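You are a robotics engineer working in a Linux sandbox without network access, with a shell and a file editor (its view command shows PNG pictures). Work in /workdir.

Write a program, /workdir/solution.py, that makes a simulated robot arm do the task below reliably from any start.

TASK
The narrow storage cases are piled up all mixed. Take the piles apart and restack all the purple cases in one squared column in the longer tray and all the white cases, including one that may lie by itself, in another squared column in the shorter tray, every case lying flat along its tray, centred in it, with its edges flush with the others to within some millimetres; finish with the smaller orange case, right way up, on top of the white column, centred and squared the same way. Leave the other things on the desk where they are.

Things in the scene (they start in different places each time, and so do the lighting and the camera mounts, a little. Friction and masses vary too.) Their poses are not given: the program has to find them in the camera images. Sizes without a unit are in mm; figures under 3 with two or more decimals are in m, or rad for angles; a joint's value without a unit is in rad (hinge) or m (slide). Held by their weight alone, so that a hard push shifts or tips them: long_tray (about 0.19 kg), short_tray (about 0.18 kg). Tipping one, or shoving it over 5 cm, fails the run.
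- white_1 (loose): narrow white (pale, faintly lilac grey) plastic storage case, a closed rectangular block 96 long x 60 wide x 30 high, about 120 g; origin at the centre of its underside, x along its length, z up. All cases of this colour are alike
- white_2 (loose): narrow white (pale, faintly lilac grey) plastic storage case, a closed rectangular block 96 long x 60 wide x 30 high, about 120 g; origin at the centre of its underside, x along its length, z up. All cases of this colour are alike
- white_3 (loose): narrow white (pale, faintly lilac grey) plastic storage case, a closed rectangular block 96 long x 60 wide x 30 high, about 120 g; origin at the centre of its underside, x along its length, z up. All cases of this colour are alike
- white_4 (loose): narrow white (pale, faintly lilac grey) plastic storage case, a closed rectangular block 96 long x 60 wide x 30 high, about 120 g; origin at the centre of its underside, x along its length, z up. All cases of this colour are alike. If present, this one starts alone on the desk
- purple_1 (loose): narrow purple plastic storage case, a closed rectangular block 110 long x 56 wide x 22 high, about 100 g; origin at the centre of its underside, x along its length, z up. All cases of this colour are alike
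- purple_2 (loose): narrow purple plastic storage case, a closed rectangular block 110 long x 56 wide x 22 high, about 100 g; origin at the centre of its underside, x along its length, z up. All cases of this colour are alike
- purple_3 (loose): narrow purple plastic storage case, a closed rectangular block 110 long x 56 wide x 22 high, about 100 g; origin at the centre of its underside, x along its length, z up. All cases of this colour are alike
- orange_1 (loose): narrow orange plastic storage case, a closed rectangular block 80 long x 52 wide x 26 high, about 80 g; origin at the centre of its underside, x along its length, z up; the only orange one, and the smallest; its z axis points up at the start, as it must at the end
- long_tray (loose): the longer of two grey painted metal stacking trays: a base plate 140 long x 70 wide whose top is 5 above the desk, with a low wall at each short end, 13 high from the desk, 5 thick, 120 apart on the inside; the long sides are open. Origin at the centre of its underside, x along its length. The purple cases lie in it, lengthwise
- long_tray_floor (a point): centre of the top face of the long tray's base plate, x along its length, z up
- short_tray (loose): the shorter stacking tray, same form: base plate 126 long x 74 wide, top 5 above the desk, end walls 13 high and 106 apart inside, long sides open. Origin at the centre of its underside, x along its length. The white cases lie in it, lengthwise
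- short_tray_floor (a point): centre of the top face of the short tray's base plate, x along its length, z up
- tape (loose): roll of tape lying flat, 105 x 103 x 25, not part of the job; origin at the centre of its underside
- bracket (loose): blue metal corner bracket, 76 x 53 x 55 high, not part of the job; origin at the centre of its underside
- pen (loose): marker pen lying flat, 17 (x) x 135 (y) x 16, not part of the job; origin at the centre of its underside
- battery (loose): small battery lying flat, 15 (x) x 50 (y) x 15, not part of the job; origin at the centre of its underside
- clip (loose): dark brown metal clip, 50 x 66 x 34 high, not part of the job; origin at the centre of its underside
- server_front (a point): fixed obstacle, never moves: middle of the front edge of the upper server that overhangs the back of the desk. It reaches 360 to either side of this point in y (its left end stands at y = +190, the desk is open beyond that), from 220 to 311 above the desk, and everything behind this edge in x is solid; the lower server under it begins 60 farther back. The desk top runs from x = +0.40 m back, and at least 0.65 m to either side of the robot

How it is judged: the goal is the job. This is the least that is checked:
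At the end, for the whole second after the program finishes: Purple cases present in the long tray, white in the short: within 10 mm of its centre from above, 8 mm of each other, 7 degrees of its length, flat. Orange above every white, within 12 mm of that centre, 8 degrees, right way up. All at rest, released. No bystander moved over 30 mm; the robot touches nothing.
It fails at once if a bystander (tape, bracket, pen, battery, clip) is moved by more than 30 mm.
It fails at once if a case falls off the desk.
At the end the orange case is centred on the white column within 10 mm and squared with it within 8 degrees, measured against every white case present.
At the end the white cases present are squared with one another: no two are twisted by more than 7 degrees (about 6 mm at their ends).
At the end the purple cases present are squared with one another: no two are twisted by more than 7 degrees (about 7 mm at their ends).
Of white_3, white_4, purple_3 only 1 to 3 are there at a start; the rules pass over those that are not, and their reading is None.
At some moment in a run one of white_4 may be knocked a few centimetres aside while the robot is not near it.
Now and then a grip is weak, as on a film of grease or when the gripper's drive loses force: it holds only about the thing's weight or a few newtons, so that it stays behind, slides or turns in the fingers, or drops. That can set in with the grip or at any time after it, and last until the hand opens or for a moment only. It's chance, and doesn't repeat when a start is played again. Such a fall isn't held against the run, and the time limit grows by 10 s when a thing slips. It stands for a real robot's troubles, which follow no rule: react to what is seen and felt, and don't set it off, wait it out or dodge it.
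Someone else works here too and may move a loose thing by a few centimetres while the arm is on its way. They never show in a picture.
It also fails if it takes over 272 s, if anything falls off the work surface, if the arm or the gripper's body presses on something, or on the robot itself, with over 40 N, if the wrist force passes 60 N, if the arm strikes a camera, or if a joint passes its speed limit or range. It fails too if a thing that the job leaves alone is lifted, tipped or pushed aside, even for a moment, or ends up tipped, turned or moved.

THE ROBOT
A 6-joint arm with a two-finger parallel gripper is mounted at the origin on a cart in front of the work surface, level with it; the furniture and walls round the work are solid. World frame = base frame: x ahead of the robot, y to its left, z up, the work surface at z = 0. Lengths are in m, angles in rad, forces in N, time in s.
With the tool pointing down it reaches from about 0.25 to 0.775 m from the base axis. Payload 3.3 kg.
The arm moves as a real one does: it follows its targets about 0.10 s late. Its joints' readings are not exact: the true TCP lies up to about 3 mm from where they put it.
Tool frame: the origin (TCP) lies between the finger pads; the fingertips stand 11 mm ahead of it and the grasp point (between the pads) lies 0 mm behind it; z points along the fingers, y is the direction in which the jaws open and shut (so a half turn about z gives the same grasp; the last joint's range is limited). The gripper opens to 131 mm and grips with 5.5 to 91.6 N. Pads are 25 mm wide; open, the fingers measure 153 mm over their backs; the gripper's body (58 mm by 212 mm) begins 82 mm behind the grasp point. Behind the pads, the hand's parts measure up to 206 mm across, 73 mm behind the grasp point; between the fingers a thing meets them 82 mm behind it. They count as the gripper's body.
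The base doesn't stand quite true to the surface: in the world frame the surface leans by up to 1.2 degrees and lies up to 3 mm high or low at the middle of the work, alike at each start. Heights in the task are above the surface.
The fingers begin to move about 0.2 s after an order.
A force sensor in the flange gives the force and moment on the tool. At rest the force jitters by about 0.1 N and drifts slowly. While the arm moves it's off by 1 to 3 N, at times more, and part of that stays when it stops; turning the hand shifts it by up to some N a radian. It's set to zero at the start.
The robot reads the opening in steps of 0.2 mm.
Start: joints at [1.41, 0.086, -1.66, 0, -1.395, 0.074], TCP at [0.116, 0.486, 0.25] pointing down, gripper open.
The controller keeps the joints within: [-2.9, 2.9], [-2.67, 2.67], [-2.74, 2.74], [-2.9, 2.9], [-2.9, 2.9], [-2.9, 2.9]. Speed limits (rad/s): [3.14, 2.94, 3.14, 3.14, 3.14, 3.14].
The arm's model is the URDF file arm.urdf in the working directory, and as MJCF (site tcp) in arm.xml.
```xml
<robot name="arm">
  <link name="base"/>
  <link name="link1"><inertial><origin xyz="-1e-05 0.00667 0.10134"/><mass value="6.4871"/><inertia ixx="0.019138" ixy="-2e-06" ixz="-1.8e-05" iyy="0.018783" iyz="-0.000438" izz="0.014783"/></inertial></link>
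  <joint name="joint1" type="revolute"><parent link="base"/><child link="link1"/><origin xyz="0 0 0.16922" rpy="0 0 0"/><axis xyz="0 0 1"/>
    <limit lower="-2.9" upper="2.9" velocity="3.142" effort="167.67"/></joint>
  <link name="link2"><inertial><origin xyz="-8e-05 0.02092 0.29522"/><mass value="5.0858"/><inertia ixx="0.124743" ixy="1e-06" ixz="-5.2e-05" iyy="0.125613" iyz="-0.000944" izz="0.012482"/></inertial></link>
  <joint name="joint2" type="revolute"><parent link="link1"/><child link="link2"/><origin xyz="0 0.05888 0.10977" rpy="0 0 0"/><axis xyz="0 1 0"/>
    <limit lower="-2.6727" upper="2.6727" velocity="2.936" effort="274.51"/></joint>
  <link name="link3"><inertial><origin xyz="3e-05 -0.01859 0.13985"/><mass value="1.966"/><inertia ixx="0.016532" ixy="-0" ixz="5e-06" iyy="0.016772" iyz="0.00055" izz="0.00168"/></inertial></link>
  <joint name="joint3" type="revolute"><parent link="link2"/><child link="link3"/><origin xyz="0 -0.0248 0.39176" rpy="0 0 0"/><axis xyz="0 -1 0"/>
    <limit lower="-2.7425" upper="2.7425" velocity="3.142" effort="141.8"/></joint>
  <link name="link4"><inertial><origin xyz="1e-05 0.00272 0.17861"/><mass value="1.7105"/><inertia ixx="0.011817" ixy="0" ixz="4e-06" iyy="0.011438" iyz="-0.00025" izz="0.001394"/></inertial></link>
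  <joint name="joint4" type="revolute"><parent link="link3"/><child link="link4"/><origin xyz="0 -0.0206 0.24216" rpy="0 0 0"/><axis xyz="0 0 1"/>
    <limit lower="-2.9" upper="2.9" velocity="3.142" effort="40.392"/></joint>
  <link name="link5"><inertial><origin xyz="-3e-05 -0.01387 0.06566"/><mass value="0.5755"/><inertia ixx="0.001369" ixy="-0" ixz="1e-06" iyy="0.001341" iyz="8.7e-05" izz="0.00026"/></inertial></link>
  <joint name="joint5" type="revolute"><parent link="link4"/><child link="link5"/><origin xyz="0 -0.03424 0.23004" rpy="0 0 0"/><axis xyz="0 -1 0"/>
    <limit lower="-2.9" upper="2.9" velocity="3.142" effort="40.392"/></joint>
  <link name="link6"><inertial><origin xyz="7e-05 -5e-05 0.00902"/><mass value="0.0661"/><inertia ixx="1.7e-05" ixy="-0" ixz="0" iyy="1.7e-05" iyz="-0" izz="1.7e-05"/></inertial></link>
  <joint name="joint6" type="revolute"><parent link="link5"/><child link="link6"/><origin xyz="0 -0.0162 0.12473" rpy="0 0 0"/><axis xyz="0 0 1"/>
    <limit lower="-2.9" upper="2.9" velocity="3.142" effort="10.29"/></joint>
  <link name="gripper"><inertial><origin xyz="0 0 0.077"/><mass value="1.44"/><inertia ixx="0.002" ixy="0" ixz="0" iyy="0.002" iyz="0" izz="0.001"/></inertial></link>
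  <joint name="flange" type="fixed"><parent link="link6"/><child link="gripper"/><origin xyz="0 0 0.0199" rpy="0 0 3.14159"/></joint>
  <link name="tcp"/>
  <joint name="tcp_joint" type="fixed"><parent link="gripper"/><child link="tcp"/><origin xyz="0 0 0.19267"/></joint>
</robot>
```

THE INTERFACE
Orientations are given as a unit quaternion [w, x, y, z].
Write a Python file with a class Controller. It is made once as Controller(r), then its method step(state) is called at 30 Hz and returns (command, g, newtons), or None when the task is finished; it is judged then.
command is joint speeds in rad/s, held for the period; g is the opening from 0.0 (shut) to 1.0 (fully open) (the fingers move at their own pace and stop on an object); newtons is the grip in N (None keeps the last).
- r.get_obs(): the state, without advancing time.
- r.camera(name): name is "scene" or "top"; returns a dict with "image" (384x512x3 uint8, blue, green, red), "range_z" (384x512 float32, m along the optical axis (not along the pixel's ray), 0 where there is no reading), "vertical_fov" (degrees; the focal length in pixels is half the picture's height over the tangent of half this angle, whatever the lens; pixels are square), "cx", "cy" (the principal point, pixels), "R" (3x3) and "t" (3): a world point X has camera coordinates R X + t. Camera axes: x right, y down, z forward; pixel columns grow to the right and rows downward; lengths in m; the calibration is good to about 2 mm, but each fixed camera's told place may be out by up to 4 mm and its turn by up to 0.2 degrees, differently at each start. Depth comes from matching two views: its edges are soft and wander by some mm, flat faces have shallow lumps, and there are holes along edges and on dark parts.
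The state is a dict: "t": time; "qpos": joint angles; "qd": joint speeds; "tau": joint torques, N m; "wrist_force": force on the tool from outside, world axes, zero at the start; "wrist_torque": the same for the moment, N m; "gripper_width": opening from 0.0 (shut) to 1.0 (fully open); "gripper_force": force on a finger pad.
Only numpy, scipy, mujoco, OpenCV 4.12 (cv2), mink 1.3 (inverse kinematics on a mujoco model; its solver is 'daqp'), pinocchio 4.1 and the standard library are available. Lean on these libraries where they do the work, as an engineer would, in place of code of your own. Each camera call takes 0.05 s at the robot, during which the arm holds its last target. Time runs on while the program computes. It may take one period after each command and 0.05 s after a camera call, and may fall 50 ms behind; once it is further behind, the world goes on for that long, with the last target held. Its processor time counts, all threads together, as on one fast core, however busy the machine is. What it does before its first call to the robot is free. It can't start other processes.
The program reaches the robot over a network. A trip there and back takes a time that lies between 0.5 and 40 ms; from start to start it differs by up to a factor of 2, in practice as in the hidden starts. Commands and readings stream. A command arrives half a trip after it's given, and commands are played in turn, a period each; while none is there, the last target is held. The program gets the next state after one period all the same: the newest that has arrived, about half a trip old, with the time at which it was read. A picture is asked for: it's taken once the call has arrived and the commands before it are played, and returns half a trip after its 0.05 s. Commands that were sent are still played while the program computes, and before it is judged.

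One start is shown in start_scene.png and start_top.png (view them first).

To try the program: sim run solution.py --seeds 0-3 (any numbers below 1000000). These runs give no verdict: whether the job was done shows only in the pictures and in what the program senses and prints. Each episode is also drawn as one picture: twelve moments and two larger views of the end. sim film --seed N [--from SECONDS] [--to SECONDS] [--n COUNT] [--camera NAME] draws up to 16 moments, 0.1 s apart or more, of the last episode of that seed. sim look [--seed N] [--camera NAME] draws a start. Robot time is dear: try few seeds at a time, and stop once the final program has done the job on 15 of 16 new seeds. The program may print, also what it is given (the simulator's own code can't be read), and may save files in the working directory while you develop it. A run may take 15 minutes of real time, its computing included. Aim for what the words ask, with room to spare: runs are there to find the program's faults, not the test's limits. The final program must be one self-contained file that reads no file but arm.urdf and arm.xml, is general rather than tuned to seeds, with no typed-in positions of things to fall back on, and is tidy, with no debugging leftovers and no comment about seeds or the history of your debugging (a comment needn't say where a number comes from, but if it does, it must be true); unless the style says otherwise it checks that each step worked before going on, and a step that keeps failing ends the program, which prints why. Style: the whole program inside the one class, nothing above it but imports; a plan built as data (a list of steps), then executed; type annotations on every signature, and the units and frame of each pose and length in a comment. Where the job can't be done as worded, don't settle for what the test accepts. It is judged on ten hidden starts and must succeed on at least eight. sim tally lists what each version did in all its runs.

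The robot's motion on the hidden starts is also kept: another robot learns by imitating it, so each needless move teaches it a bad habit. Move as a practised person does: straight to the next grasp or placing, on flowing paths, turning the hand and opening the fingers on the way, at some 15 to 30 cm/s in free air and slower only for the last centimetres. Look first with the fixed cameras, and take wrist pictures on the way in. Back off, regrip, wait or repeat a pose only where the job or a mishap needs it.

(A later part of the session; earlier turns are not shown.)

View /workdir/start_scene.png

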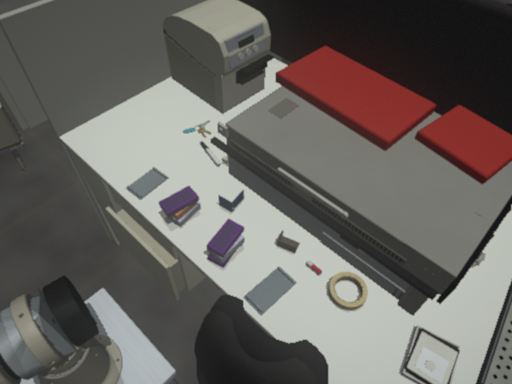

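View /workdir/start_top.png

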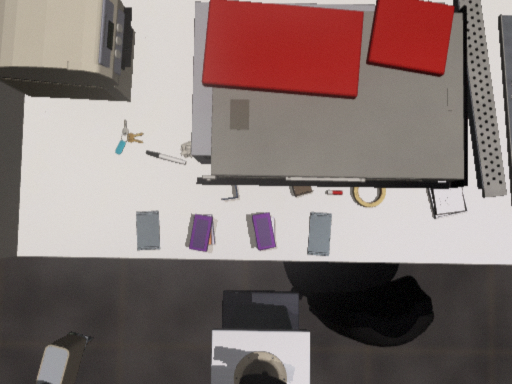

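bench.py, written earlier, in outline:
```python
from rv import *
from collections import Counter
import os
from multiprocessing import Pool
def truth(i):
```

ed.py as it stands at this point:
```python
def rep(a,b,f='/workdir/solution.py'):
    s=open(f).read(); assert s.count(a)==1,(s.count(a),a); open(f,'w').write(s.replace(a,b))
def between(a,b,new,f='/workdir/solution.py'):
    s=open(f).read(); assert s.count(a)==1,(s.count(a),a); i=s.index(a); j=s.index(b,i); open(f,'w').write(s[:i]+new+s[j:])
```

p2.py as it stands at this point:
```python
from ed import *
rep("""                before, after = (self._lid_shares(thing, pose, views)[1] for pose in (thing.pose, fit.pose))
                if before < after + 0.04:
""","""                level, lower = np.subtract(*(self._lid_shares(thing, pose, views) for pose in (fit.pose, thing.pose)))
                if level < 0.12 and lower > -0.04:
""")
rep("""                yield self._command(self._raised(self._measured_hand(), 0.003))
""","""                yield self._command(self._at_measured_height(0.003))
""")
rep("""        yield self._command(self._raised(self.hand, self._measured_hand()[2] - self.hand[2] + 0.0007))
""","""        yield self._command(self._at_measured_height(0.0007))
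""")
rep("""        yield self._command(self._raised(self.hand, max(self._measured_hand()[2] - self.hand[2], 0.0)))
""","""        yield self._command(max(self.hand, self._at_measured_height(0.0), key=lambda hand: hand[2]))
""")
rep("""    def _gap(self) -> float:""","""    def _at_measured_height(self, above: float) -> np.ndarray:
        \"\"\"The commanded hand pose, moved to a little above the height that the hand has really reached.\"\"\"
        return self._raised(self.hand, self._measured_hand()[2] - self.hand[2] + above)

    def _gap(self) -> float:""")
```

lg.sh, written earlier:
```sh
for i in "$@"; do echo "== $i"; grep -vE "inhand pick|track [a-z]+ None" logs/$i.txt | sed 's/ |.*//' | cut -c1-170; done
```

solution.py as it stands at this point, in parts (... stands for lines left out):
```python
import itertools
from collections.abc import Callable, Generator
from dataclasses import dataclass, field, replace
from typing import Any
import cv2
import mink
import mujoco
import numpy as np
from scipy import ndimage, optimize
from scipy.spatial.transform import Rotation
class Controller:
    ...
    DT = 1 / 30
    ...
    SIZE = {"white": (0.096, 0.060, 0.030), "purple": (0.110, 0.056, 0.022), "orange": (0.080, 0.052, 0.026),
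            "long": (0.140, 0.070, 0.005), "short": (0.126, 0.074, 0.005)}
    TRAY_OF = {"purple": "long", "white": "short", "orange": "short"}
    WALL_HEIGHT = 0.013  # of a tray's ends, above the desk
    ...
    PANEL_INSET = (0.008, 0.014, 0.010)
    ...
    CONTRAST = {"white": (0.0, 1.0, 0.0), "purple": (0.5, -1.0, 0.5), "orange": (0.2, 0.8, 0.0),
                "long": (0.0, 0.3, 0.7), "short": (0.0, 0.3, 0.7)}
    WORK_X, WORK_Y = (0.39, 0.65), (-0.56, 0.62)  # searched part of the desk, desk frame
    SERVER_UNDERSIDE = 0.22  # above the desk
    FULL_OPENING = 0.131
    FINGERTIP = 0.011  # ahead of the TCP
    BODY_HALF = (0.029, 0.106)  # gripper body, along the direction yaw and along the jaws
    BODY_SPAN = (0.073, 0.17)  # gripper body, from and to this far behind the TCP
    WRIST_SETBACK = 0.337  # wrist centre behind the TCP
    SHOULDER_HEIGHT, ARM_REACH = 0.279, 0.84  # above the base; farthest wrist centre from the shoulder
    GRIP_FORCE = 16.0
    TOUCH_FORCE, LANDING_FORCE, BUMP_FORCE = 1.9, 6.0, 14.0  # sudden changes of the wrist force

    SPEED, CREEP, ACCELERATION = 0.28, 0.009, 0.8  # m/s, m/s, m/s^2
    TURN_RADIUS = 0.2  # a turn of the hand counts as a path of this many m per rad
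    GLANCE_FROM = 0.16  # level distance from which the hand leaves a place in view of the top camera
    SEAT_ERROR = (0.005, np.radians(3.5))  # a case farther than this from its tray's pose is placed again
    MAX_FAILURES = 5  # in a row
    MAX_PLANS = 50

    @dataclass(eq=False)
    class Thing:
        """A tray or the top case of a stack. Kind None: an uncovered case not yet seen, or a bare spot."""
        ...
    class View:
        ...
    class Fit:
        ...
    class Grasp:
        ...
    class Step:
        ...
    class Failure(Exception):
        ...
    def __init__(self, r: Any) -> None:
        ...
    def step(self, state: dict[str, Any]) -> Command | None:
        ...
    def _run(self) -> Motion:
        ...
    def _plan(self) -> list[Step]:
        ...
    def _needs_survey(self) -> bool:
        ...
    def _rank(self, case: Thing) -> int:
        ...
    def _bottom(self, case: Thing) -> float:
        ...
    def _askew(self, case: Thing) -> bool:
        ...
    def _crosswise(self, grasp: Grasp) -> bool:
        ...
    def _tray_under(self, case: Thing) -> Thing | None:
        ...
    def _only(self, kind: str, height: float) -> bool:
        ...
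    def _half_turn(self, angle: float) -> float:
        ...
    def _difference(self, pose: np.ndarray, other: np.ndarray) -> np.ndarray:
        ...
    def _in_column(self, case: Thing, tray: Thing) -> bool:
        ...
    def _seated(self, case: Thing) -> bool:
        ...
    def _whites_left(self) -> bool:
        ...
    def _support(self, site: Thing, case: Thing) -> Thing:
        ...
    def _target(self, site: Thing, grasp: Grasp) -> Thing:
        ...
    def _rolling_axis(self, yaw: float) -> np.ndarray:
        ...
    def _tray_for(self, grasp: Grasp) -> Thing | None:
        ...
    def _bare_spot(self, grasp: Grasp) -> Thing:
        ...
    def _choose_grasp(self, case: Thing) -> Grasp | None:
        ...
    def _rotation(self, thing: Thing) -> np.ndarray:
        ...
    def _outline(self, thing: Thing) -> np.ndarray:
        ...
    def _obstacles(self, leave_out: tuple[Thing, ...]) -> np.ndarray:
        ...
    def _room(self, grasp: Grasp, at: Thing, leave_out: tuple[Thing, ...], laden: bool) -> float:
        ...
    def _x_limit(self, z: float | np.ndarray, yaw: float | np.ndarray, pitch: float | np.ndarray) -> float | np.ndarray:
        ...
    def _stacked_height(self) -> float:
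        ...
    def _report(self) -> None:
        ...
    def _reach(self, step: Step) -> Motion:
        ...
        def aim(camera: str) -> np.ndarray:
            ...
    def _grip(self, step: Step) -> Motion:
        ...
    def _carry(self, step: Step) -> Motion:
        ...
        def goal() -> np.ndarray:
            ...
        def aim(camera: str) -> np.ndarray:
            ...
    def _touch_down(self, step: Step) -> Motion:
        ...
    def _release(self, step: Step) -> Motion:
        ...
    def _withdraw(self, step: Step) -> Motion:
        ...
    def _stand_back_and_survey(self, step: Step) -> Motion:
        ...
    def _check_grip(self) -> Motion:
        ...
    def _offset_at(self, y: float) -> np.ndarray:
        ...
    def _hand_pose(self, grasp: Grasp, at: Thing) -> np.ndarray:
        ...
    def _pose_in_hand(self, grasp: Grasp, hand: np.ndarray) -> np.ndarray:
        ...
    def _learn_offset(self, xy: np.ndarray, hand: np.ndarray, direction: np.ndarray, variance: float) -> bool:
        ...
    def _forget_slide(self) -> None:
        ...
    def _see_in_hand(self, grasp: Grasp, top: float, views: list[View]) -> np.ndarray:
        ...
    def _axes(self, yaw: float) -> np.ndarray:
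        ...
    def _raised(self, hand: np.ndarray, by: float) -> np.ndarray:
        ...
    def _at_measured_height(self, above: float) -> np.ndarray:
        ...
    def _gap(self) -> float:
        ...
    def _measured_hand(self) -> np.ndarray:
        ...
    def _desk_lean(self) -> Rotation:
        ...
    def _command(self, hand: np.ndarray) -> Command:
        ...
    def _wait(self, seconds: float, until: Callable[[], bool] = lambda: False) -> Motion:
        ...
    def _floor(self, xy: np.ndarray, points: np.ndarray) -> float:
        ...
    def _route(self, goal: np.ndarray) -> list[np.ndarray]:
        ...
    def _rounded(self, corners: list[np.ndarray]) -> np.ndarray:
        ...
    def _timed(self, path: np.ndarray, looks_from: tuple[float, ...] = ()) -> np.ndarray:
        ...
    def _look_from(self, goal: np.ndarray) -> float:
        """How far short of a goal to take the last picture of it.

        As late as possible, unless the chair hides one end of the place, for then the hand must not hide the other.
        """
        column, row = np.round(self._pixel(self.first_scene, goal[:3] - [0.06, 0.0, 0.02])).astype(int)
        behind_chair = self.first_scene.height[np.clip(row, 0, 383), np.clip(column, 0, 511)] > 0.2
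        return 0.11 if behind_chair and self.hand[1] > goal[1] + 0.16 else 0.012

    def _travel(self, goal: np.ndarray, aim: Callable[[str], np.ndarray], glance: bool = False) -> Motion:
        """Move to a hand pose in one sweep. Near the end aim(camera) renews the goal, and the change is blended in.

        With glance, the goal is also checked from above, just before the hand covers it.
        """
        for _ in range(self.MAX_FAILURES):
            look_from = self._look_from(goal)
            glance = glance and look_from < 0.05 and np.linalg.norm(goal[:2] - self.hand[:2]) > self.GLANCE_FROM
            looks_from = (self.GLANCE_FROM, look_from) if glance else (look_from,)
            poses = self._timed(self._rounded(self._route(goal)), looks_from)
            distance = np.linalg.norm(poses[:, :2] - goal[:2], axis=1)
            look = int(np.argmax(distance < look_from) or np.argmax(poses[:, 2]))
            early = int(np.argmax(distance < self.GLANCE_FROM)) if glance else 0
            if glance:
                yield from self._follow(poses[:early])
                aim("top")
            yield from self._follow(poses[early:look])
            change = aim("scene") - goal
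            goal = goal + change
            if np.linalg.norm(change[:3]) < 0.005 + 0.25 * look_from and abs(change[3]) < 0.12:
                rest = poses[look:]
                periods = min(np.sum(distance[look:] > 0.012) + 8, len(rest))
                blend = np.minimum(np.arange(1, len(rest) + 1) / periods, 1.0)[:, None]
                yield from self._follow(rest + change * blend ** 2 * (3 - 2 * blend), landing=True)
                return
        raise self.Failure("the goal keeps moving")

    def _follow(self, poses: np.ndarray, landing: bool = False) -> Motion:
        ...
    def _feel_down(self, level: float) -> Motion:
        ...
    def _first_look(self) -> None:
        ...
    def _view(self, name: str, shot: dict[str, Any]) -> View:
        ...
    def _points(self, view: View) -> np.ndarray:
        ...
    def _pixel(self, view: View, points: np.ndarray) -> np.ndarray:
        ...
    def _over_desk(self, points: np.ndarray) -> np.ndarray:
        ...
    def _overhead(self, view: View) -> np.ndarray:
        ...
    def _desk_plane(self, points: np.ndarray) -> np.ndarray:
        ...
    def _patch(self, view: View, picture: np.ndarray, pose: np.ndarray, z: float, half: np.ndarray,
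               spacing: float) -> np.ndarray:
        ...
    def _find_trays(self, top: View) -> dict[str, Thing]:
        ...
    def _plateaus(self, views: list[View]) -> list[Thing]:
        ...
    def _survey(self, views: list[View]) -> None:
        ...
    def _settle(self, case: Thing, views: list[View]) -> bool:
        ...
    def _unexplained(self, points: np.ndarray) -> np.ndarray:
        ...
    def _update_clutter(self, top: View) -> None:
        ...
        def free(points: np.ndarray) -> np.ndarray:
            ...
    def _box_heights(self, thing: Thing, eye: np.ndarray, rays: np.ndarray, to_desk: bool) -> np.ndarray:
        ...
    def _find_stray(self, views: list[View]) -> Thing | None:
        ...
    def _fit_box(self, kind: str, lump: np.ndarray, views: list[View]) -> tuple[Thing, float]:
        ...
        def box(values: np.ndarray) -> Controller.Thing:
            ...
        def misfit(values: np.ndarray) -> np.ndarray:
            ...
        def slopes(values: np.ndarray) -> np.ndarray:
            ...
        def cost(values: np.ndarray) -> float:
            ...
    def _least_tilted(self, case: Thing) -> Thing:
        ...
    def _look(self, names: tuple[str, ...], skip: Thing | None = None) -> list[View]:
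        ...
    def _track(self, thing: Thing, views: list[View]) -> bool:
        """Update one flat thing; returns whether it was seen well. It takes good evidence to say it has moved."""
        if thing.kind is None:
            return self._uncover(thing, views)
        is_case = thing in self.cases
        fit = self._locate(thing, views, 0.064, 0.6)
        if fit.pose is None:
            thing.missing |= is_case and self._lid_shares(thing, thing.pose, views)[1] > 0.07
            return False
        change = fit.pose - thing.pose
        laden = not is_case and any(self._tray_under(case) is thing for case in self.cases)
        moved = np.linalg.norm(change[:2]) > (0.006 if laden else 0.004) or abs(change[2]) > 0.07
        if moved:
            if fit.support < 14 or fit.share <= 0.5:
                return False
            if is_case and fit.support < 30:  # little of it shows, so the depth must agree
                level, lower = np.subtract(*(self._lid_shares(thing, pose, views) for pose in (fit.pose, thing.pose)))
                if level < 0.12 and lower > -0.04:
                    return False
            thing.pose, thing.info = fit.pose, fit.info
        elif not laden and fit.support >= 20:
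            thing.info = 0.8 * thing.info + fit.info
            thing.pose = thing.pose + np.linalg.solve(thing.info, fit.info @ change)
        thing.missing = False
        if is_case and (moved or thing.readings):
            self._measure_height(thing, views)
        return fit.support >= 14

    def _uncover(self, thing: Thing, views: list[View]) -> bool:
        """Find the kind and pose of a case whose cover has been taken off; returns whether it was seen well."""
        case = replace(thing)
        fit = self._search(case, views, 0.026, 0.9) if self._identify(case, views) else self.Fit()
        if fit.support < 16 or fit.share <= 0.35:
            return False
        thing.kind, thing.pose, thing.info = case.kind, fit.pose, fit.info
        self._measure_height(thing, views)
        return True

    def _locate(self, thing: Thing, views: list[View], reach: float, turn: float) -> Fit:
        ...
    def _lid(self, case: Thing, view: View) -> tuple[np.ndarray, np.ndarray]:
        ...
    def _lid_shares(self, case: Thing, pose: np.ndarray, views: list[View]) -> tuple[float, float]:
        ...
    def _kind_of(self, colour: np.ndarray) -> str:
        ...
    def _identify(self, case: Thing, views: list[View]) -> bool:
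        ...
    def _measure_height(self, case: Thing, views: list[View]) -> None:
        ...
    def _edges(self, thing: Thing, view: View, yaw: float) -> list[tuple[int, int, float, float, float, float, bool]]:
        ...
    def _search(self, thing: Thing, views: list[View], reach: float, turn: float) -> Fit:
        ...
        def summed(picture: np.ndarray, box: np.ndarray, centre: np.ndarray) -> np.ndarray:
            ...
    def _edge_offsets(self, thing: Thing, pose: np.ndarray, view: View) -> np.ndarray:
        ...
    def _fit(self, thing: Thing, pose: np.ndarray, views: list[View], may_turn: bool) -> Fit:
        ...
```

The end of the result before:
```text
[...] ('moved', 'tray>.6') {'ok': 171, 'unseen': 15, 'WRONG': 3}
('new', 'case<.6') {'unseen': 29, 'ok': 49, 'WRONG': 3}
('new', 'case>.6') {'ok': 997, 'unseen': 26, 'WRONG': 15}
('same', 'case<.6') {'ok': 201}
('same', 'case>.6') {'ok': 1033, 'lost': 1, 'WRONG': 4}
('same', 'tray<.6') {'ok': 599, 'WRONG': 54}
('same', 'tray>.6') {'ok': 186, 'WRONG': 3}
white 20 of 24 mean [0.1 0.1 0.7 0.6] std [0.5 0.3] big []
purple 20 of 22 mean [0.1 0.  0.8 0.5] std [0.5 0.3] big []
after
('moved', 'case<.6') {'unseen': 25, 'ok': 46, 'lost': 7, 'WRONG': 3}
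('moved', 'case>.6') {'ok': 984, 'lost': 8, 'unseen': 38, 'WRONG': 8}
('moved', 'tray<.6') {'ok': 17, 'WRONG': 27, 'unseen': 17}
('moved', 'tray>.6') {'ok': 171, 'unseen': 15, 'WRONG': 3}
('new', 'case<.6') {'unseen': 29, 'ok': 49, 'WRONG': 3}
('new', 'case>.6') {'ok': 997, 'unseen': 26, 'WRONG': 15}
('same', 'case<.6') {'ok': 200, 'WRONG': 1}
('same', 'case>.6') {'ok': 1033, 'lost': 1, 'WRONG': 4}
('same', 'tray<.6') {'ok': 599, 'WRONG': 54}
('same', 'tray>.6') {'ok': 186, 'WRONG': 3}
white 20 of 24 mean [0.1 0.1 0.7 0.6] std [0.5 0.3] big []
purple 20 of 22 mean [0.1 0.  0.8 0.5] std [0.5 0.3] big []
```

```bash
cd /workdir && cat > v8.py <<'E'
from bench import *
if __name__=='__main__':
    with Pool(4) as P: Rs=P.map(one,[int(a) for a in sys.argv[1:]])
    R_=sum([r[0] for r in Rs],[])
    print(Counter((r[0],r[1],r[3]) for r in R_ if r[0]=='same' and r[2]!='ok' and 'tray' in r[1]))
    print([r for r in R_ if r[0]=='same' and r[2]!='ok' and 'case' in r[1]])
    print([r[3:] for r in R_ if r[0]=='moved' and r[2]=='unseen' and 'case>' in r[1]])
E
python v8.py 9 10 11 12 16 18 19 22 23; grep -E "track (scene|top) (short|long)" logs/{9,10,11,12,16,18,19,22,23}.txt
```

View /workdir/a.png

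```text
Counter({('same', 'tray<.6', 12): 47, ('same', 'tray<.6', 22): 6, ('same', 'tray>.6', 12): 2, ('same', 'tray<.6', 18): 1, ('same', 'tray>.6', 19): 1})
[('same', 'case>.6', 'lost', 9, 25), ('same', 'case>.6', 'WRONG', 11, 12), ('same', 'case<.6', 'WRONG', 12, 19), ('same', 'case>.6', 'WRONG', 12, 27), ('same', 'case>.6', 'WRONG', 12, 28), ('same', 'case>.6', 'WRONG', 22, 20)]
[(9, 40), (9, 40), (10, 14), (10, 15), (10, 41), (11, 11), (11, 14), (11, 14), (11, 26), (11, 28), (11, 29), (11, 30), (11, 32), (11, 32), (11, 34), (11, 35), (11, 36), (11, 38), (11, 40), (11, 42), (11, 44), (11, 45), (11, 47), (11, 49), (12, 3), (12, 54), (16, 23), (16, 35), (16, 43), (16, 50), (18, 8), (18, 8), (22, 32), (22, 37), (22, 39), (22, 47), (23, 19), (23, 20)]
logs/11.txt: 16.55 [13]   track top short [-19.5, -10.3, 0.1] short[440.1, -384.5, 5.5]@5 
logs/12.txt:  5.86 [5]   track scene short [9.7, 12.8, -0.4] short[473.0, -180.8, 3.1]@5 
logs/19.txt:  5.38 [5]   track scene short [20.3, -3.7, -0.2] short[483.8, 2.8, 3.6]@5 
logs/23.txt:  8.58 [5]   track scene short [31.4, 16.7, -0.7] short[498.5, 398.1, 2.5]@5
```

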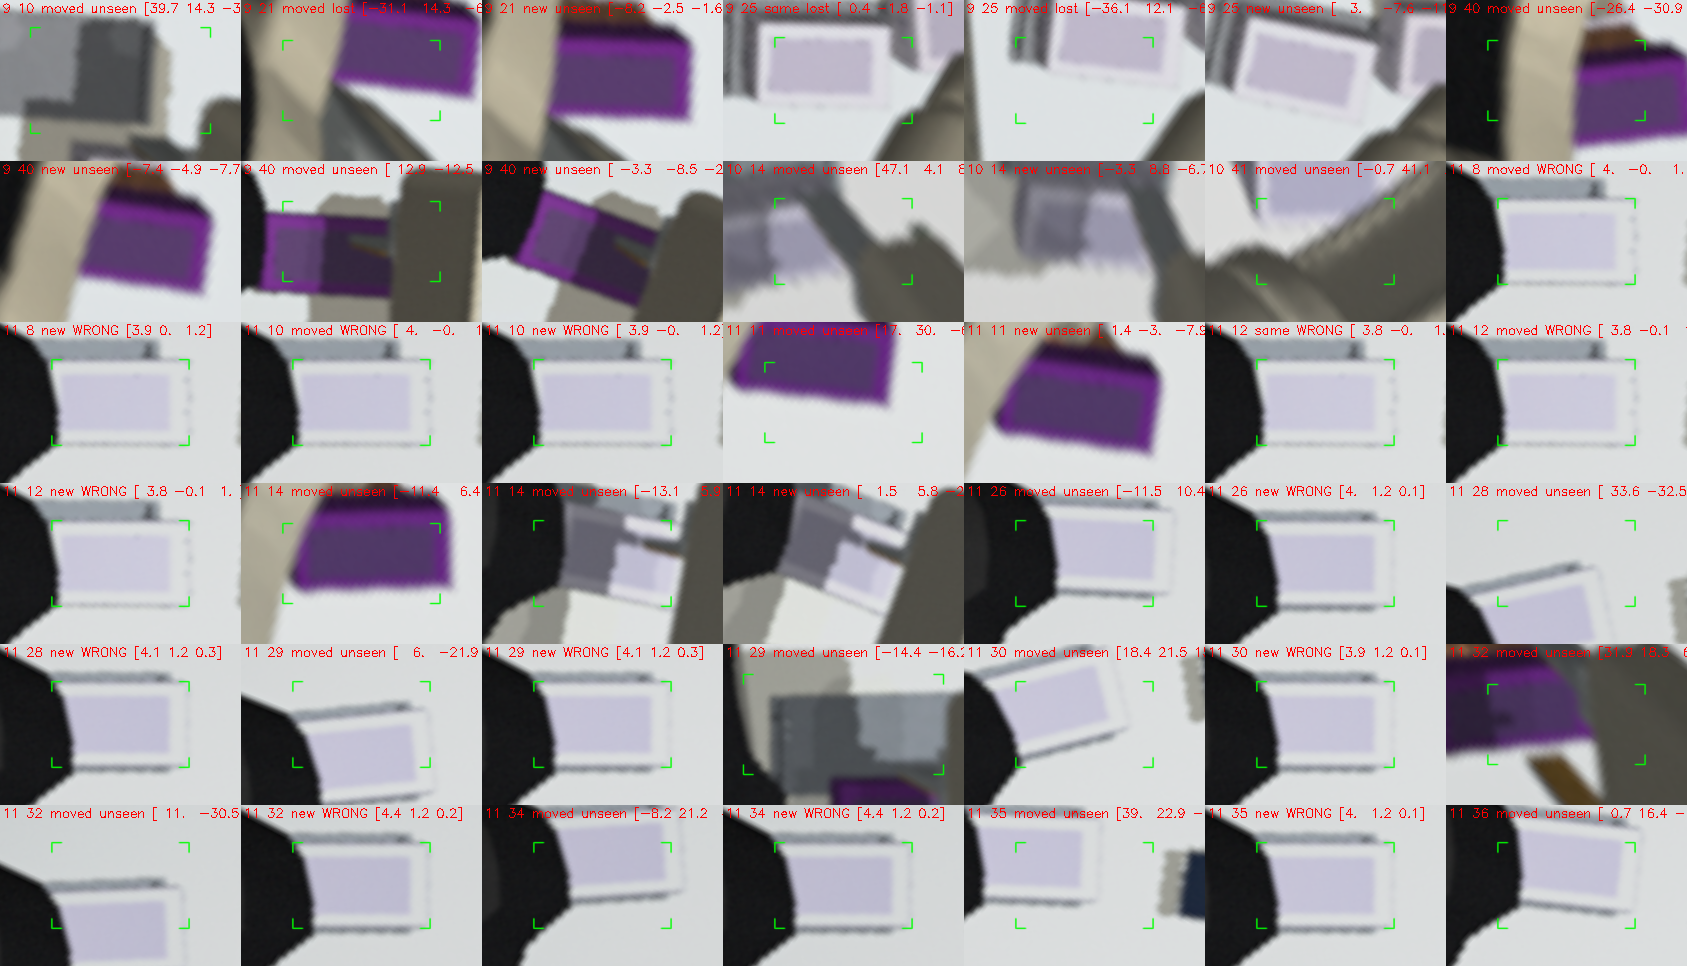

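```bash
cd /workdir && cat > p2.py <<'E'
from ed import *
between("        fit = self._locate(thing, views, 0.064, 0.6)","        elif not laden and fit.support >= 20:",'''        laden = not is_case and any(self._tray_under(case) is thing for case in self.cases)
        fit = self._locate(thing, views, 0.064, 0.6)
        change = np.zeros(3) if fit.pose is None else fit.pose - thing.pose
        moved = np.linalg.norm(change[:2]) > (0.006 if laden else 0.004) or abs(change[2]) > 0.07
        if fit.pose is None or (moved and not self._shows_move(thing, fit, views)):
            thing.missing |= is_case and self._lid_shares(thing, thing.pose, views)[1] > 0.07
            return False
        if moved:
            thing.pose, thing.info = fit.pose, fit.info
''')
rep('''    def _uncover(self''','''    def _shows_move(self, thing: Thing, fit: Fit, views: list[View]) -> bool:
        """Whether a fit at a new place can be believed. If little of a case shows, the depth must agree."""
        if fit.support < 14 or fit.share <= 0.5:
            return False
        if thing.kind in self.trays or fit.support >= 30:
            return True
        level, lower = np.subtract(*(self._lid_shares(thing, pose, views) for pose in (fit.pose, thing.pose)))
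        return level > 0.12 or lower < -0.04

    def _uncover(self''')
rep("""; returns whether it was seen well. It takes good evidence to say it has moved.""","""; returns whether it was seen well.""")
between("            look_from = self._look_from(goal)\n","            if glance:\n","""            glance_from = min(self.GLANCE_FROM, 0.85 * np.linalg.norm(goal[:2] - self.hand[:2]))
            glance = glance and glance_from > 0.12
            look_from = self.LOOK_FROM if glance else self._look_from(goal)
            poses = self._timed(self._rounded(self._route(goal)), (glance_from, look_from) if glance else (look_from,))
            distance = np.linalg.norm(poses[:, :2] - goal[:2], axis=1)
            look = int(np.argmax(distance < look_from) or np.argmax(poses[:, 2]))
            early = int(np.argmax(distance < glance_from)) if glance else 0
""")
rep("""    GLANCE_FROM = 0.16  # level distance from which the hand leaves a place in view of the top camera
""","""    LOOK_FROM, GLANCE_FROM = 0.012, 0.18  # level distances short of a goal: scene picture, top picture
""")
rep("> goal[1] + 0.16 else 0.012","> goal[1] + 0.16 else self.LOOK_FROM")
rep("np.sum(distance[look:] > 0.012)","np.sum(distance[look:] > self.LOOK_FROM)")
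E
python p2.py;  python bench.py 9 10 11 12 16 18 19 22 23 2>&1 | cut -c1-200;  sim run dev.py --seeds 12,20,21,22
```

```text
('moved', 'case<.6') {'unseen': 25, 'ok': 46, 'lost': 7, 'WRONG': 3}
('moved', 'case>.6') {'ok': 983, 'lost': 27, 'unseen': 20, 'WRONG': 8}
('moved', 'tray<.6') {'ok': 17, 'WRONG': 27, 'unseen': 17}
('moved', 'tray>.6') {'ok': 171, 'unseen': 15, 'WRONG': 3}
('new', 'case<.6') {'unseen': 29, 'ok': 49, 'WRONG': 3}
('new', 'case>.6') {'ok': 997, 'unseen': 26, 'WRONG': 15}
('same', 'case<.6') {'ok': 200, 'WRONG': 1}
('same', 'case>.6') {'ok': 1033, 'lost': 1, 'WRONG': 4}
('same', 'tray<.6') {'ok': 599, 'WRONG': 54}
('same', 'tray>.6') {'ok': 186, 'WRONG': 3}
white 20 of 24 mean [0.1 0.1 0.7 0.6] std [0.5 0.3] big []
purple 20 of 22 mean [0.1 0.  0.8 0.5] std [0.5 0.3] big []
seed 12: ran (74.48 s, 0.2 s of it while the program computed)
  peaks (forces smoothed over 0.04 s; joint_speed as a share of its limit): {'wrist_N': 20.32, 'joint_speed': 0.24}; upsets: ['white_4 knocked at 10.9 s']
  printed:
    run 26
    13.4 s: the place for the white case has changed
    Column with purple on top: 71 mm high, 0.3 mm and 0.1 degrees off its tray
    Column with orange on top: 151 mm high, 2.1 mm and 0.2 degrees off its tray
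seed 20: ran (72.04 s, 0.54 s of it while the program computed)
  peaks (forces smoothed over 0.04 s; joint_speed as a share of its limit): {'wrist_N': 26.52, 'joint_speed': 0.26}; upsets: ['short_tray was moved 26 mm at 7.9 s']
  printed:
    run 25
    27.9 s: the short tray is not ready any more
    35.8 s: the place for the white case has changed
    43.4 s: the short tray is not ready any more
    51.1 s: the white case slipped and stayed behind
    54.0 s: the place for the white case has changed
    67.5 s: no remaining case can be seen, gripped and placed
    69.4 s: no remaining case can be seen, gripped and placed
    69.7 s: no remaining case can be seen, gripped and placed
    70.1 s: no remaining case can be seen, gripped and placed
    70.4 s: no remaining case can be seen, gripped and placed
    Stopped after 5 failures in a row: no remaining case can be seen, gripped and placed
seed 21: ran (90.37 s, 0.18 s of it while the program computed)
  peaks (forces smoothed over 0.04 s; joint_speed as a share of its limit): {'wrist_N': 22.48, 'joint_speed': 0.25}; upsets: ['white_4 knocked at 35.1 s']
  printed:
    run 24
    36.8 s: the place for the white case has changed
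    Column with purple on top: 71 mm high, 0.7 mm and 1.0 degrees off its tray
    Column with orange on top: 151 mm high, 0.6 mm and 0.2 degrees off its tray
seed 22: ran (46.25 s, 0.16 s of it while the program computed)
  peaks (forces smoothed over 0.04 s; joint_speed as a share of its limit): {'wrist_N': 21.95, 'joint_speed': 0.2}
  printed:
    run 27
    Column with purple on top: 49 mm high, 0.4 mm and 0.2 degrees off its tray
    Column with orange on top: 121 mm high, 2.3 mm and 0.5 degrees off its tray
seed 12 drawn, picture: /workdir/pics/film_43_12.png
seed 20 drawn, picture: /workdir/pics/film_43_20.png
seed 21 drawn, picture: /workdir/pics/film_43_21.png
seed 22 drawn, picture: /workdir/pics/film_43_22.png
4 run
```

```bash
cd /workdir && cat logs/25.txt | cut -c1-260; sh lg.sh 24 | sed -n 12,34p; sh lg.sh 26 | head -14
```

View /workdir/pics/film_43_20.png

```text
  0.00 [1] PLAN ['_reach'] purple[489.0, 379.2, -0.4]@78 -> long[477.4, 1.0, 7.4]@5 g [-0.0, 0.0, 0.0, 88.0] | purple[489.0, 379.2, -0.4]@78 purple[462.6, -191.1, -17.7]@74
  3.62 [4]   inhand pick [0.0, -0.8, 0.0] off [-1.0, -1.2, -1.4, -1.8, 0.3]  dz 0.0 F [8.0, -3.3, 1.2]
  6.53 [6]   inhand PLACE [-0.0, -0.0, 0.0] off [-1.0, -1.2, -1.4, -1.8, 0.3]  dz -0.8 F [4.3, 1.8, 21.8]
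  6.63 [7]   track top None [-3.1, 3.0, -0.8] orange[486.0, 382.5, -1.0]@56 
  6.88 [7] PLAN ['_reach'] purple[462.8, -191.1, -17.8]@74 -> long[476.9, 0.9, 6.9]@5 g [-0.0, 0.0, 0.0, 88.0] | purple[462.8, -191.1, -17.8]@74 orange[486.0, 382.5, -1.0]@56 purple[477.4, 0.9, 7.0]@27
  9.31 [10]   inhand pick [-0.0, -0.1, 0.0] off [-0.9, -1.2, -1.3, -2.0, 0.5]  dz 0.0 F [8.0, -5.6, 1.4]
 10.44 [11]   track scene None [-0.7, -1.4, 4.7] white[462.0, -192.6, -13.1]@52 
 11.48 [12]   inhand PLACE [-0.3, -0.0, 0.0] off [-0.8, -0.8, -1.3, -2.1, 0.7]  dz 0.2 F [3.4, -1.3, 20.1]
 11.82 [13] PLAN ['_reach'] white[461.7, -192.5, -13.0]@52 -> None[493.4, 220.0, -0.5]@0 g [0.0, 0.0, 0.0, 92.0] | orange[486.3, 383.4, -0.6]@56 white[461.7, -192.5, -13.0]@52 purple[477.8, 0.8, 6.9]@49
 14.22 [16]   inhand pick [0.0, 0.0, 0.0] off [-0.8, -0.8, -1.3, -2.1, 0.6]  dz 0.0 F [8.0, -4.4, 0.3]
 16.12 [17]   track scene None [1.8, 1.6, 11.7] purple[463.5, -190.9, -1.4]@22 
 16.12 [17]   track scene short [-11.5, -49.1, -2.5] short[498.4, 387.7, -3.0]@5 
 17.60 [18] PLAN ['_reach'] orange[486.5, 383.2, -0.6]@57 -> None[487.6, 550.0, -3.0]@0 g [0.0, 0.0, 0.0, 84.0] | orange[486.5, 383.2, -0.6]@57 purple[477.4, 0.5, 6.7]@49 purple[463.2, -190.5, -0.8]@22 white[493.4, 220.0, -0.5]@30
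 19.88 [21]   inhand pick [0.1, 0.2, 0.0] off [-0.9, -0.8, -1.4, -2.5, 0.4]  dz 0.0 F [7.0, -2.8, 1.0]
 20.84 [22]   track scene None [-16.0, -7.1, 0.5] white[482.3, 380.7, -2.5]@30 
 22.15 [23] PLAN ['_reach'] white[482.0, 379.8, -2.6]@29 -> short[498.4, 387.7, -3.0]@5 g [-0.0, 0.0, 0.0, 92.0] | purple[477.3, 0.5, 6.7]@49 purple[463.2, -190.5, -1.0]@22 white[493.5, 220.2, -0.8]@30 white[482.0, 379.8, -2.6]@29 orange[487.6, 550.0, -3.0]@26
 24.42 [26]   inhand pick [0.1, 0.2, 0.0] off [-1.0, -0.8, -1.4, -2.9, 0.4]  dz 0.0 F [7.6, -4.0, 0.3]
 26.56 [28]   inhand PLACE [-0.4, -0.7, 0.0] off [-0.6, -0.7, -1.3, -1.5, 0.4]  dz -3.6 F [7.8, -3.5, -0.5]
 26.89 [29] PLAN ['_reach'] white[493.5, 220.2, -0.7]@30 -> short[498.4, 387.7, -3.0]@5 g [-0.0, 0.0, 0.0, 92.0] | purple[477.4, 0.4, 6.7]@49 purple[463.1, -190.6, -0.9]@22 white[493.5, 220.2, -0.7]@30 orange[487.6, 550.0, -3.0]@26 white[498.4, 387.1, -3.0]@35
 27.89 [30]   track scene white [-1.0, -2.9, 0.5] white[497.4, 384.2, -2.5]@35 
 27.89 [30]   track scene short [16.4, 5.0, -2.7] short[514.7, 392.8, -5.7]@5 
 27.89 [30] PLAN ['_reach'] white[497.4, 384.2, -2.5]@35 -> short[514.7, 392.8, -5.7]@5 g [0.0, 0.0, 0.0, 92.0] | purple[477.5, 0.5, 6.7]@49 purple[463.2, -190.7, -1.0]@22 white[493.6, 220.3, -0.5]@30 orange[487.6, 550.0, -3.0]@26 white[497.4, 384.2, -2.5]@35
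 30.03 [33]   track scene short [-0.1, -0.3, 4.5] short[514.6, 392.4, -1.2]@5 
 30.03 [33]   inhand pick [-0.0, -0.6, 0.0] off [-0.4, -0.6, -1.1, -0.3, 0.3]  dz 0.0 F [7.6, -3.1, 0.8]
 31.84 [35]   inhand PLACE [-0.0, -0.5, 0.0] off [-0.3, -0.6, -1.0, 0.7, 0.3]  dz -0.0 F [5.5, -4.2, 14.0]
 32.18 [36] PLAN ['_reach'] white[493.5, 220.3, -0.8]@30 -> short[514.6, 392.4, -1.2]@5 g [0.0, 0.0, 0.0, 92.0] | purple[477.4, 0.5, 6.8]@49 purple[463.1, -190.5, -1.0]@22 white[493.5, 220.3, -0.8]@30 orange[487.6, 550.0, -3.0]@26 white[515.0, 392.4, -1.2]@35
 34.52 [39]   inhand pick [0.0, 0.1, 0.0] off [-0.3, -0.6, -1.1, 0.6, 0.4]  dz 0.0 F [7.4, -3.4, 0.8]
 35.76 [41]   track scene short [18.1, 9.2, 0.2] short[532.8, 401.6, -1.0]@5 
 35.76 [41] PLAN ['_carry'] white[493.5, 220.4, -0.6]@30 -> None[504.8, 240.0, -1.0]@0 g [0.0, 0.0, 0.4, 92.0] | purple[477.5, 0.5, 6.8]@49 purple[463.1, -190.5, -0.8]@22 orange[487.3, 548.6, -3.5]@26 white[515.1, 391.1, 0.0]@35
 38.00 [43] PLAN ['_reach'] white[515.2, 390.9, 0.1]@35 -> short[532.8, 401.6, -1.0]@5 g [0.0, 0.0, 0.0, 92.0] | purple[477.4, 0.5, 6.8]@49 purple[463.0, -190.5, -0.7]@22 orange[487.5, 548.6, -3.3]@26 white[515.2, 390.9, 0.1]@35 white[504.8, 240.0, -1.0]@30
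 40.27 [46]   inhand pick [0.1, -0.2, 0.0] off [-0.3, -0.7, -1.1, 1.1, 0.4]  dz 0.0 F [7.4, -2.7, 1.2]
 42.08 [48]   inhand PLACE [0.0, -0.2, 0.0] off [-0.2, -0.8, -1.0, 1.6, 0.3]  dz -0.1 F [5.1, -4.5, 12.1]
 42.42 [49] PLAN ['_reach'] white[505.2, 240.9, -1.5]@30 -> short[532.8, 401.6, -1.0]@5 g [0.0, 0.0, 0.0, 92.0] | purple[477.4, 0.5, 6.8]@49 purple[463.2, -190.5, -0.9]@22 orange[487.5, 548.6, -3.3]@26 white[505.2, 240.9, -1.5]@30 white[533.2, 401.8, -1.1]@35
 43.38 [50]   track scene short [18.3, 8.4, -2.1] short[551.1, 410.0, -3.1]@5 
 43.38 [50] PLAN ['_reach'] white[533.3, 401.1, -1.2]@35 -> short[551.1, 410.0, -3.1]@5 g [-0.0, 0.0, 0.0, 92.0] | purple[477.5, 0.5, 6.8]@49 purple[463.3, -190.6, -1.0]@22 orange[487.5, 548.6, -3.3]@26 white[505.4, 241.0, -1.6]@30 white[533.3, 401.1, -1.2]@35
 45.54 [53]   inhand pick [0.1, -0.2, 0.0] off [-0.1, -0.8, -1.0, 2.1, 0.3]  dz 0.0 F [7.7, -4.0, 1.7]
 47.34 [55]   inhand PLACE [0.1, -0.2, 0.0] off [0.0, -0.7, -1.0, 2.5, -0.0]  dz -0.1 F [5.8, -4.7, 12.3]
 47.68 [56] PLAN ['_reach'] white[505.3, 240.9, -1.6]@30 -> short[551.1, 410.0, -3.1]@5 g [-0.0, 0.0, 0.0, 92.0] | purple[477.3, 0.5, 6.8]@49 purple[463.3, -190.6, -0.9]@22 orange[487.5, 548.6, -3.3]@26 white[505.3, 240.9, -1.6]@30 white[551.6, 410.2, -3.1]@35
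 50.02 [59]   inhand pick [0.1, 0.1, 0.0] off [0.1, -0.7, -1.1, 2.5, 0.4]  dz 0.0 F [8.3, -3.0, 0.5]
 51.06 [60]   track scene white [-2.1, -2.7, -0.0] white[503.2, 238.4, -1.6]@30 
 51.06 [60] PLAN ['_reach'] white[503.2, 238.4, -1.6]@30 -> short[551.1, 410.0, -3.1]@5 g [0.0, 0.0, 0.0, 92.0] | purple[477.2, 0.4, 6.8]@49 purple[463.3, -190.6, -0.9]@22 orange[487.6, 549.4, -3.7]@26 white[551.8, 409.8, -2.9]@35 white[503.2, 238.4, -1.6]@30
 52.77 [63]   inhand pick [0.1, 0.1, 0.0] off [0.1, -0.8, -1.2, 2.5, 0.4]  dz 0.0 F [7.9, -3.7, 0.5]
 54.01 [65]   track scene short [18.3, 9.7, 0.2] short[569.4, 419.7, -2.9]@5 
 54.01 [65] PLAN ['_carry'] white[503.2, 238.3, -1.9]@30 -> None[523.1, 255.0, -2.9]@0 g [0.0, 0.0, 0.4, 92.0] | purple[477.4, 0.5, 6.9]@49 purple[463.2, -190.6, -0.8]@22 orange[487.6, 549.3, -3.9]@26 white[552.3, 410.1, -3.2]@35
 56.25 [67] PLAN ['_reach'] white[552.2, 409.8, -2.5]@35 -> None[523.1, 135.0, -2.9]@0 g [0.0, 0.0, 0.0, 92.0] | purple[477.3, 0.5, 6.9]@49 purple[463.1, -190.4, -0.9]@22 orange[487.5, 549.1, -3.8]@26 white[552.2, 409.8, -2.5]@35 white[523.1, 255.0, -2.9]@30
 57.22 [68]   track scene white [0.9, 1.8, -0.4] white[524.0, 256.8, -3.3]@30 
 58.52 [70]   inhand pick [-0.1, -0.1, 0.0] off [0.1, -0.8, -1.2, 2.7, 0.4]  dz 0.0 F [7.6, -4.1, 1.1]
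 61.99 [72] PLAN ['_reach'] purple[463.1, -190.4, -0.9]@22 -> long[476.9, 0.9, 6.9]@5 g [-0.0, 0.0, 0.0, 88.0] | purple[477.4, 0.5, 6.9]@49 purple[463.1, -190.4, -0.9]@22 orange[487.6, 548.9, -3.3]@26 white[523.9, 256.5, -3.1]@30 white[523.1, 135.0, -2.9]@30
 63.56 [73]   track scene white [2.5, 1.5, -0.4] white[525.6, 136.5, -3.3]@30 
 64.93 [75]   inhand pick [0.0, -0.2, 0.0] off [0.0, -0.7, -1.0, 2.3, 0.7]  dz 0.0 F [7.8, -2.6, 0.8]
 67.13 [77]   inhand PLACE [-0.1, 0.0, 0.0] off [0.1, -0.5, -1.1, 2.3, 0.7]  dz 0.3 F [4.0, -1.3, 18.8]
 67.47 [78] PLAN ['_stand_back_and_survey'] | orange[487.5, 548.8, -3.3]@26 white[523.6, 256.3, -2.8]@30 white[525.2, 136.0, -3.3]@30 purple[477.5, 0.8, 6.9]@71
 69.41 [80] PLAN ['_stand_back_and_survey'] | purple[477.0, 0.7, 6.7]@71 white[525.5, 135.7, -3.2]@30 white[523.5, 256.2, -2.5]@30 orange[487.4, 548.7, -3.9]@26
 69.74 [82] PLAN ['_stand_back_and_survey'] | purple[477.2, 0.6, 6.9]@71 white[523.6, 256.0, -2.7]@30 white[525.2, 135.7, -3.1]@30 orange[488.0, 548.3, -2.6]@26
 70.07 [84] PLAN ['_stand_back_and_survey'] | purple[477.3, 0.7, 6.8]@71 white[525.4, 135.7, -3.3]@30 white[523.5, 255.9, -2.7]@30 orange[487.5, 548.8, -3.9]@26
 36.78 [30] PLAN ['_carry'] white[462.5, -383.0, -19.2]@52 -> None[471.7, 30.0, -3.6]@0 g [-0.0, 0.0, 0.5, 92.0]
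 38.81 [32] PLAN ['_reach'] white[463.7, 184.8, -4.1]@65 -> None[471.7, 545.0, -3.6]@0 g [-0.0, 0.0, 0.0, 92.0]
 44.43 [37] PLAN ['_reach'] white[464.8, 187.8, -3.3]@35 -> short[470.3, 196.8, -3.6]@5 g [0.0, 0.0, 0.0, 92.0]
 47.93 [41]   track scene short [-4.5, -0.5, 0.1] short[465.8, 196.3, -3.6]@5 
 49.20 [42]   inhand PLACE [0.0, 0.0, 0.0] off [1.2, 3.8, -1.9, 4.3, 0.9]  dz -0.1 F [-2.7, -2.1, 20.2]
 49.53 [43] PLAN ['_reach'] white[471.7, 30.2, -3.5]@30 -> short[465.8, 196.3, -3.6]@5 g [-0.0, 0.0, 0.0, 92.0]
 54.17 [49]   inhand PLACE [0.2, -0.0, 0.0] off [1.2, 3.7, -1.9, 4.4, 0.5]  dz -0.5 F [-2.3, -3.1, 17.6]
 54.50 [50] PLAN ['_reach'] white[471.6, 546.5, -2.7]@30 -> short[465.8, 196.3, -3.6]@5 g [0.0, 0.0, 0.0, 92.0]
 60.42 [56]   inhand PLACE [0.2, -0.0, 0.0] off [1.1, 3.9, -1.9, 4.1, 0.1]  dz 0.9 F [-2.3, -1.5, 13.8]
 60.76 [57] PLAN ['_reach'] purple[462.3, -381.8, -11.2]@22 -> long[473.1, 381.8, 4.6]@5 g [0.0, 0.0, 0.0, 88.0]
 69.52 [62]   inhand PLACE [0.1, -0.1, 0.0] off [1.0, 3.8, -1.9, 4.3, 0.4]  dz -2.0 F [-1.3, -2.4, 10.3]
 69.85 [63] PLAN ['_reach'] orange[478.5, -196.5, -12.3]@56 -> None[469.4, 35.0, -3.6]@0 g [0.0, 0.0, 0.0, 84.0]
 73.45 [65]   track top purple [-1.6, 0.4, 0.3] purple[471.8, 382.2, 5.2]@71 
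 76.45 [68] PLAN ['_reach'] white[480.2, -191.8, -11.7]@30 -> short[465.8, 196.3, -3.6]@5 g [-0.0, 0.0, 0.0, 92.0]
 81.98 [73]   inhand PLACE [-0.4, 0.0, 0.0] off [1.1, 4.0, -1.9, 4.4, 0.8]  dz -1.0 F [-1.7, -3.2, 14.3]
 82.32 [74] PLAN ['_reach'] orange[469.5, 35.2, -3.7]@26 -> short[465.8, 196.3, -3.6]@5 g [0.0, 0.0, 0.0, 84.0]
 87.41 [79]   inhand PLACE [-0.0, -0.0, 0.0] off [1.1, 4.0, -1.9, 4.4, 0.5]  dz -0.4 F [-1.9, -2.0, 13.8]
 87.74 [80] PLAN []
 88.81 [82] PLAN []
== 26
  0.00 [1] PLAN ['_reach'] white[461.3, 183.1, 5.7]@30 -> short[477.5, 379.9, -9.0]@5 g [0.0, 0.0, 0.0, 92.0]
  6.12 [6]   inhand PLACE [0.4, -0.3, 0.0] off [0.3, 0.7, 1.8, 1.4, 0.4]  dz 0.0 F [0.1, 1.4, 14.9]
  6.46 [7] PLAN ['_reach'] white[474.7, -386.8, -5.1]@108 -> short[477.8, 379.8, -9.0]@5 g [0.0, 0.0, 0.0, 92.0]
 10.93 [10]   track scene white [3.1, 2.8, 0.1] white[481.0, 382.9, -8.7]@35 
 13.43 [11]   track top white [5.9, 22.0, -0.8] white[486.9, 404.9, -9.5]@35 
 13.43 [11] PLAN ['_carry'] white[474.7, -386.8, -5.1]@108 -> None[475.4, 160.0, -9.0]@0 g [0.0, 0.0, 0.5, 92.0]
 15.36 [13] PLAN ['_reach'] white[487.0, 404.8, -9.3]@35 -> short[477.8, 379.8, -9.0]@5 g [0.0, 0.0, 0.0, 92.0]
 19.75 [18]   inhand PLACE [0.2, -0.3, 0.0] off [0.4, 1.2, 1.3, 4.7, -0.5]  dz -0.0 F [-1.3, 1.9, 14.5]
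 20.08 [19] PLAN ['_reach'] white[475.7, 160.0, -9.0]@30 -> short[477.8, 379.7, -9.0]@5 g [0.0, 0.0, 0.0, 92.0]
 25.07 [25]   inhand PLACE [0.1, 0.1, 0.0] off [0.3, 0.9, 1.3, 4.5, 0.4]  dz 0.0 F [-0.7, 0.7, 13.8]
 25.41 [26] PLAN ['_reach'] purple[470.0, -187.4, -7.4]@74 -> long[472.8, -7.1, -7.0]@5 g [0.0, 0.0, 0.0, 88.0]
 31.33 [31]   inhand PLACE [0.1, -0.0, 0.0] off [0.3, 0.8, 1.2, 4.7, 0.5]  dz -0.1 F [-2.5, 4.9, 22.8]
 31.67 [32] PLAN ['_reach'] white[470.3, -187.2, -0.8]@52 -> short[477.8, 379.7, -9.0]@5 g [0.0, 0.0, 0.0, 92.0]
```

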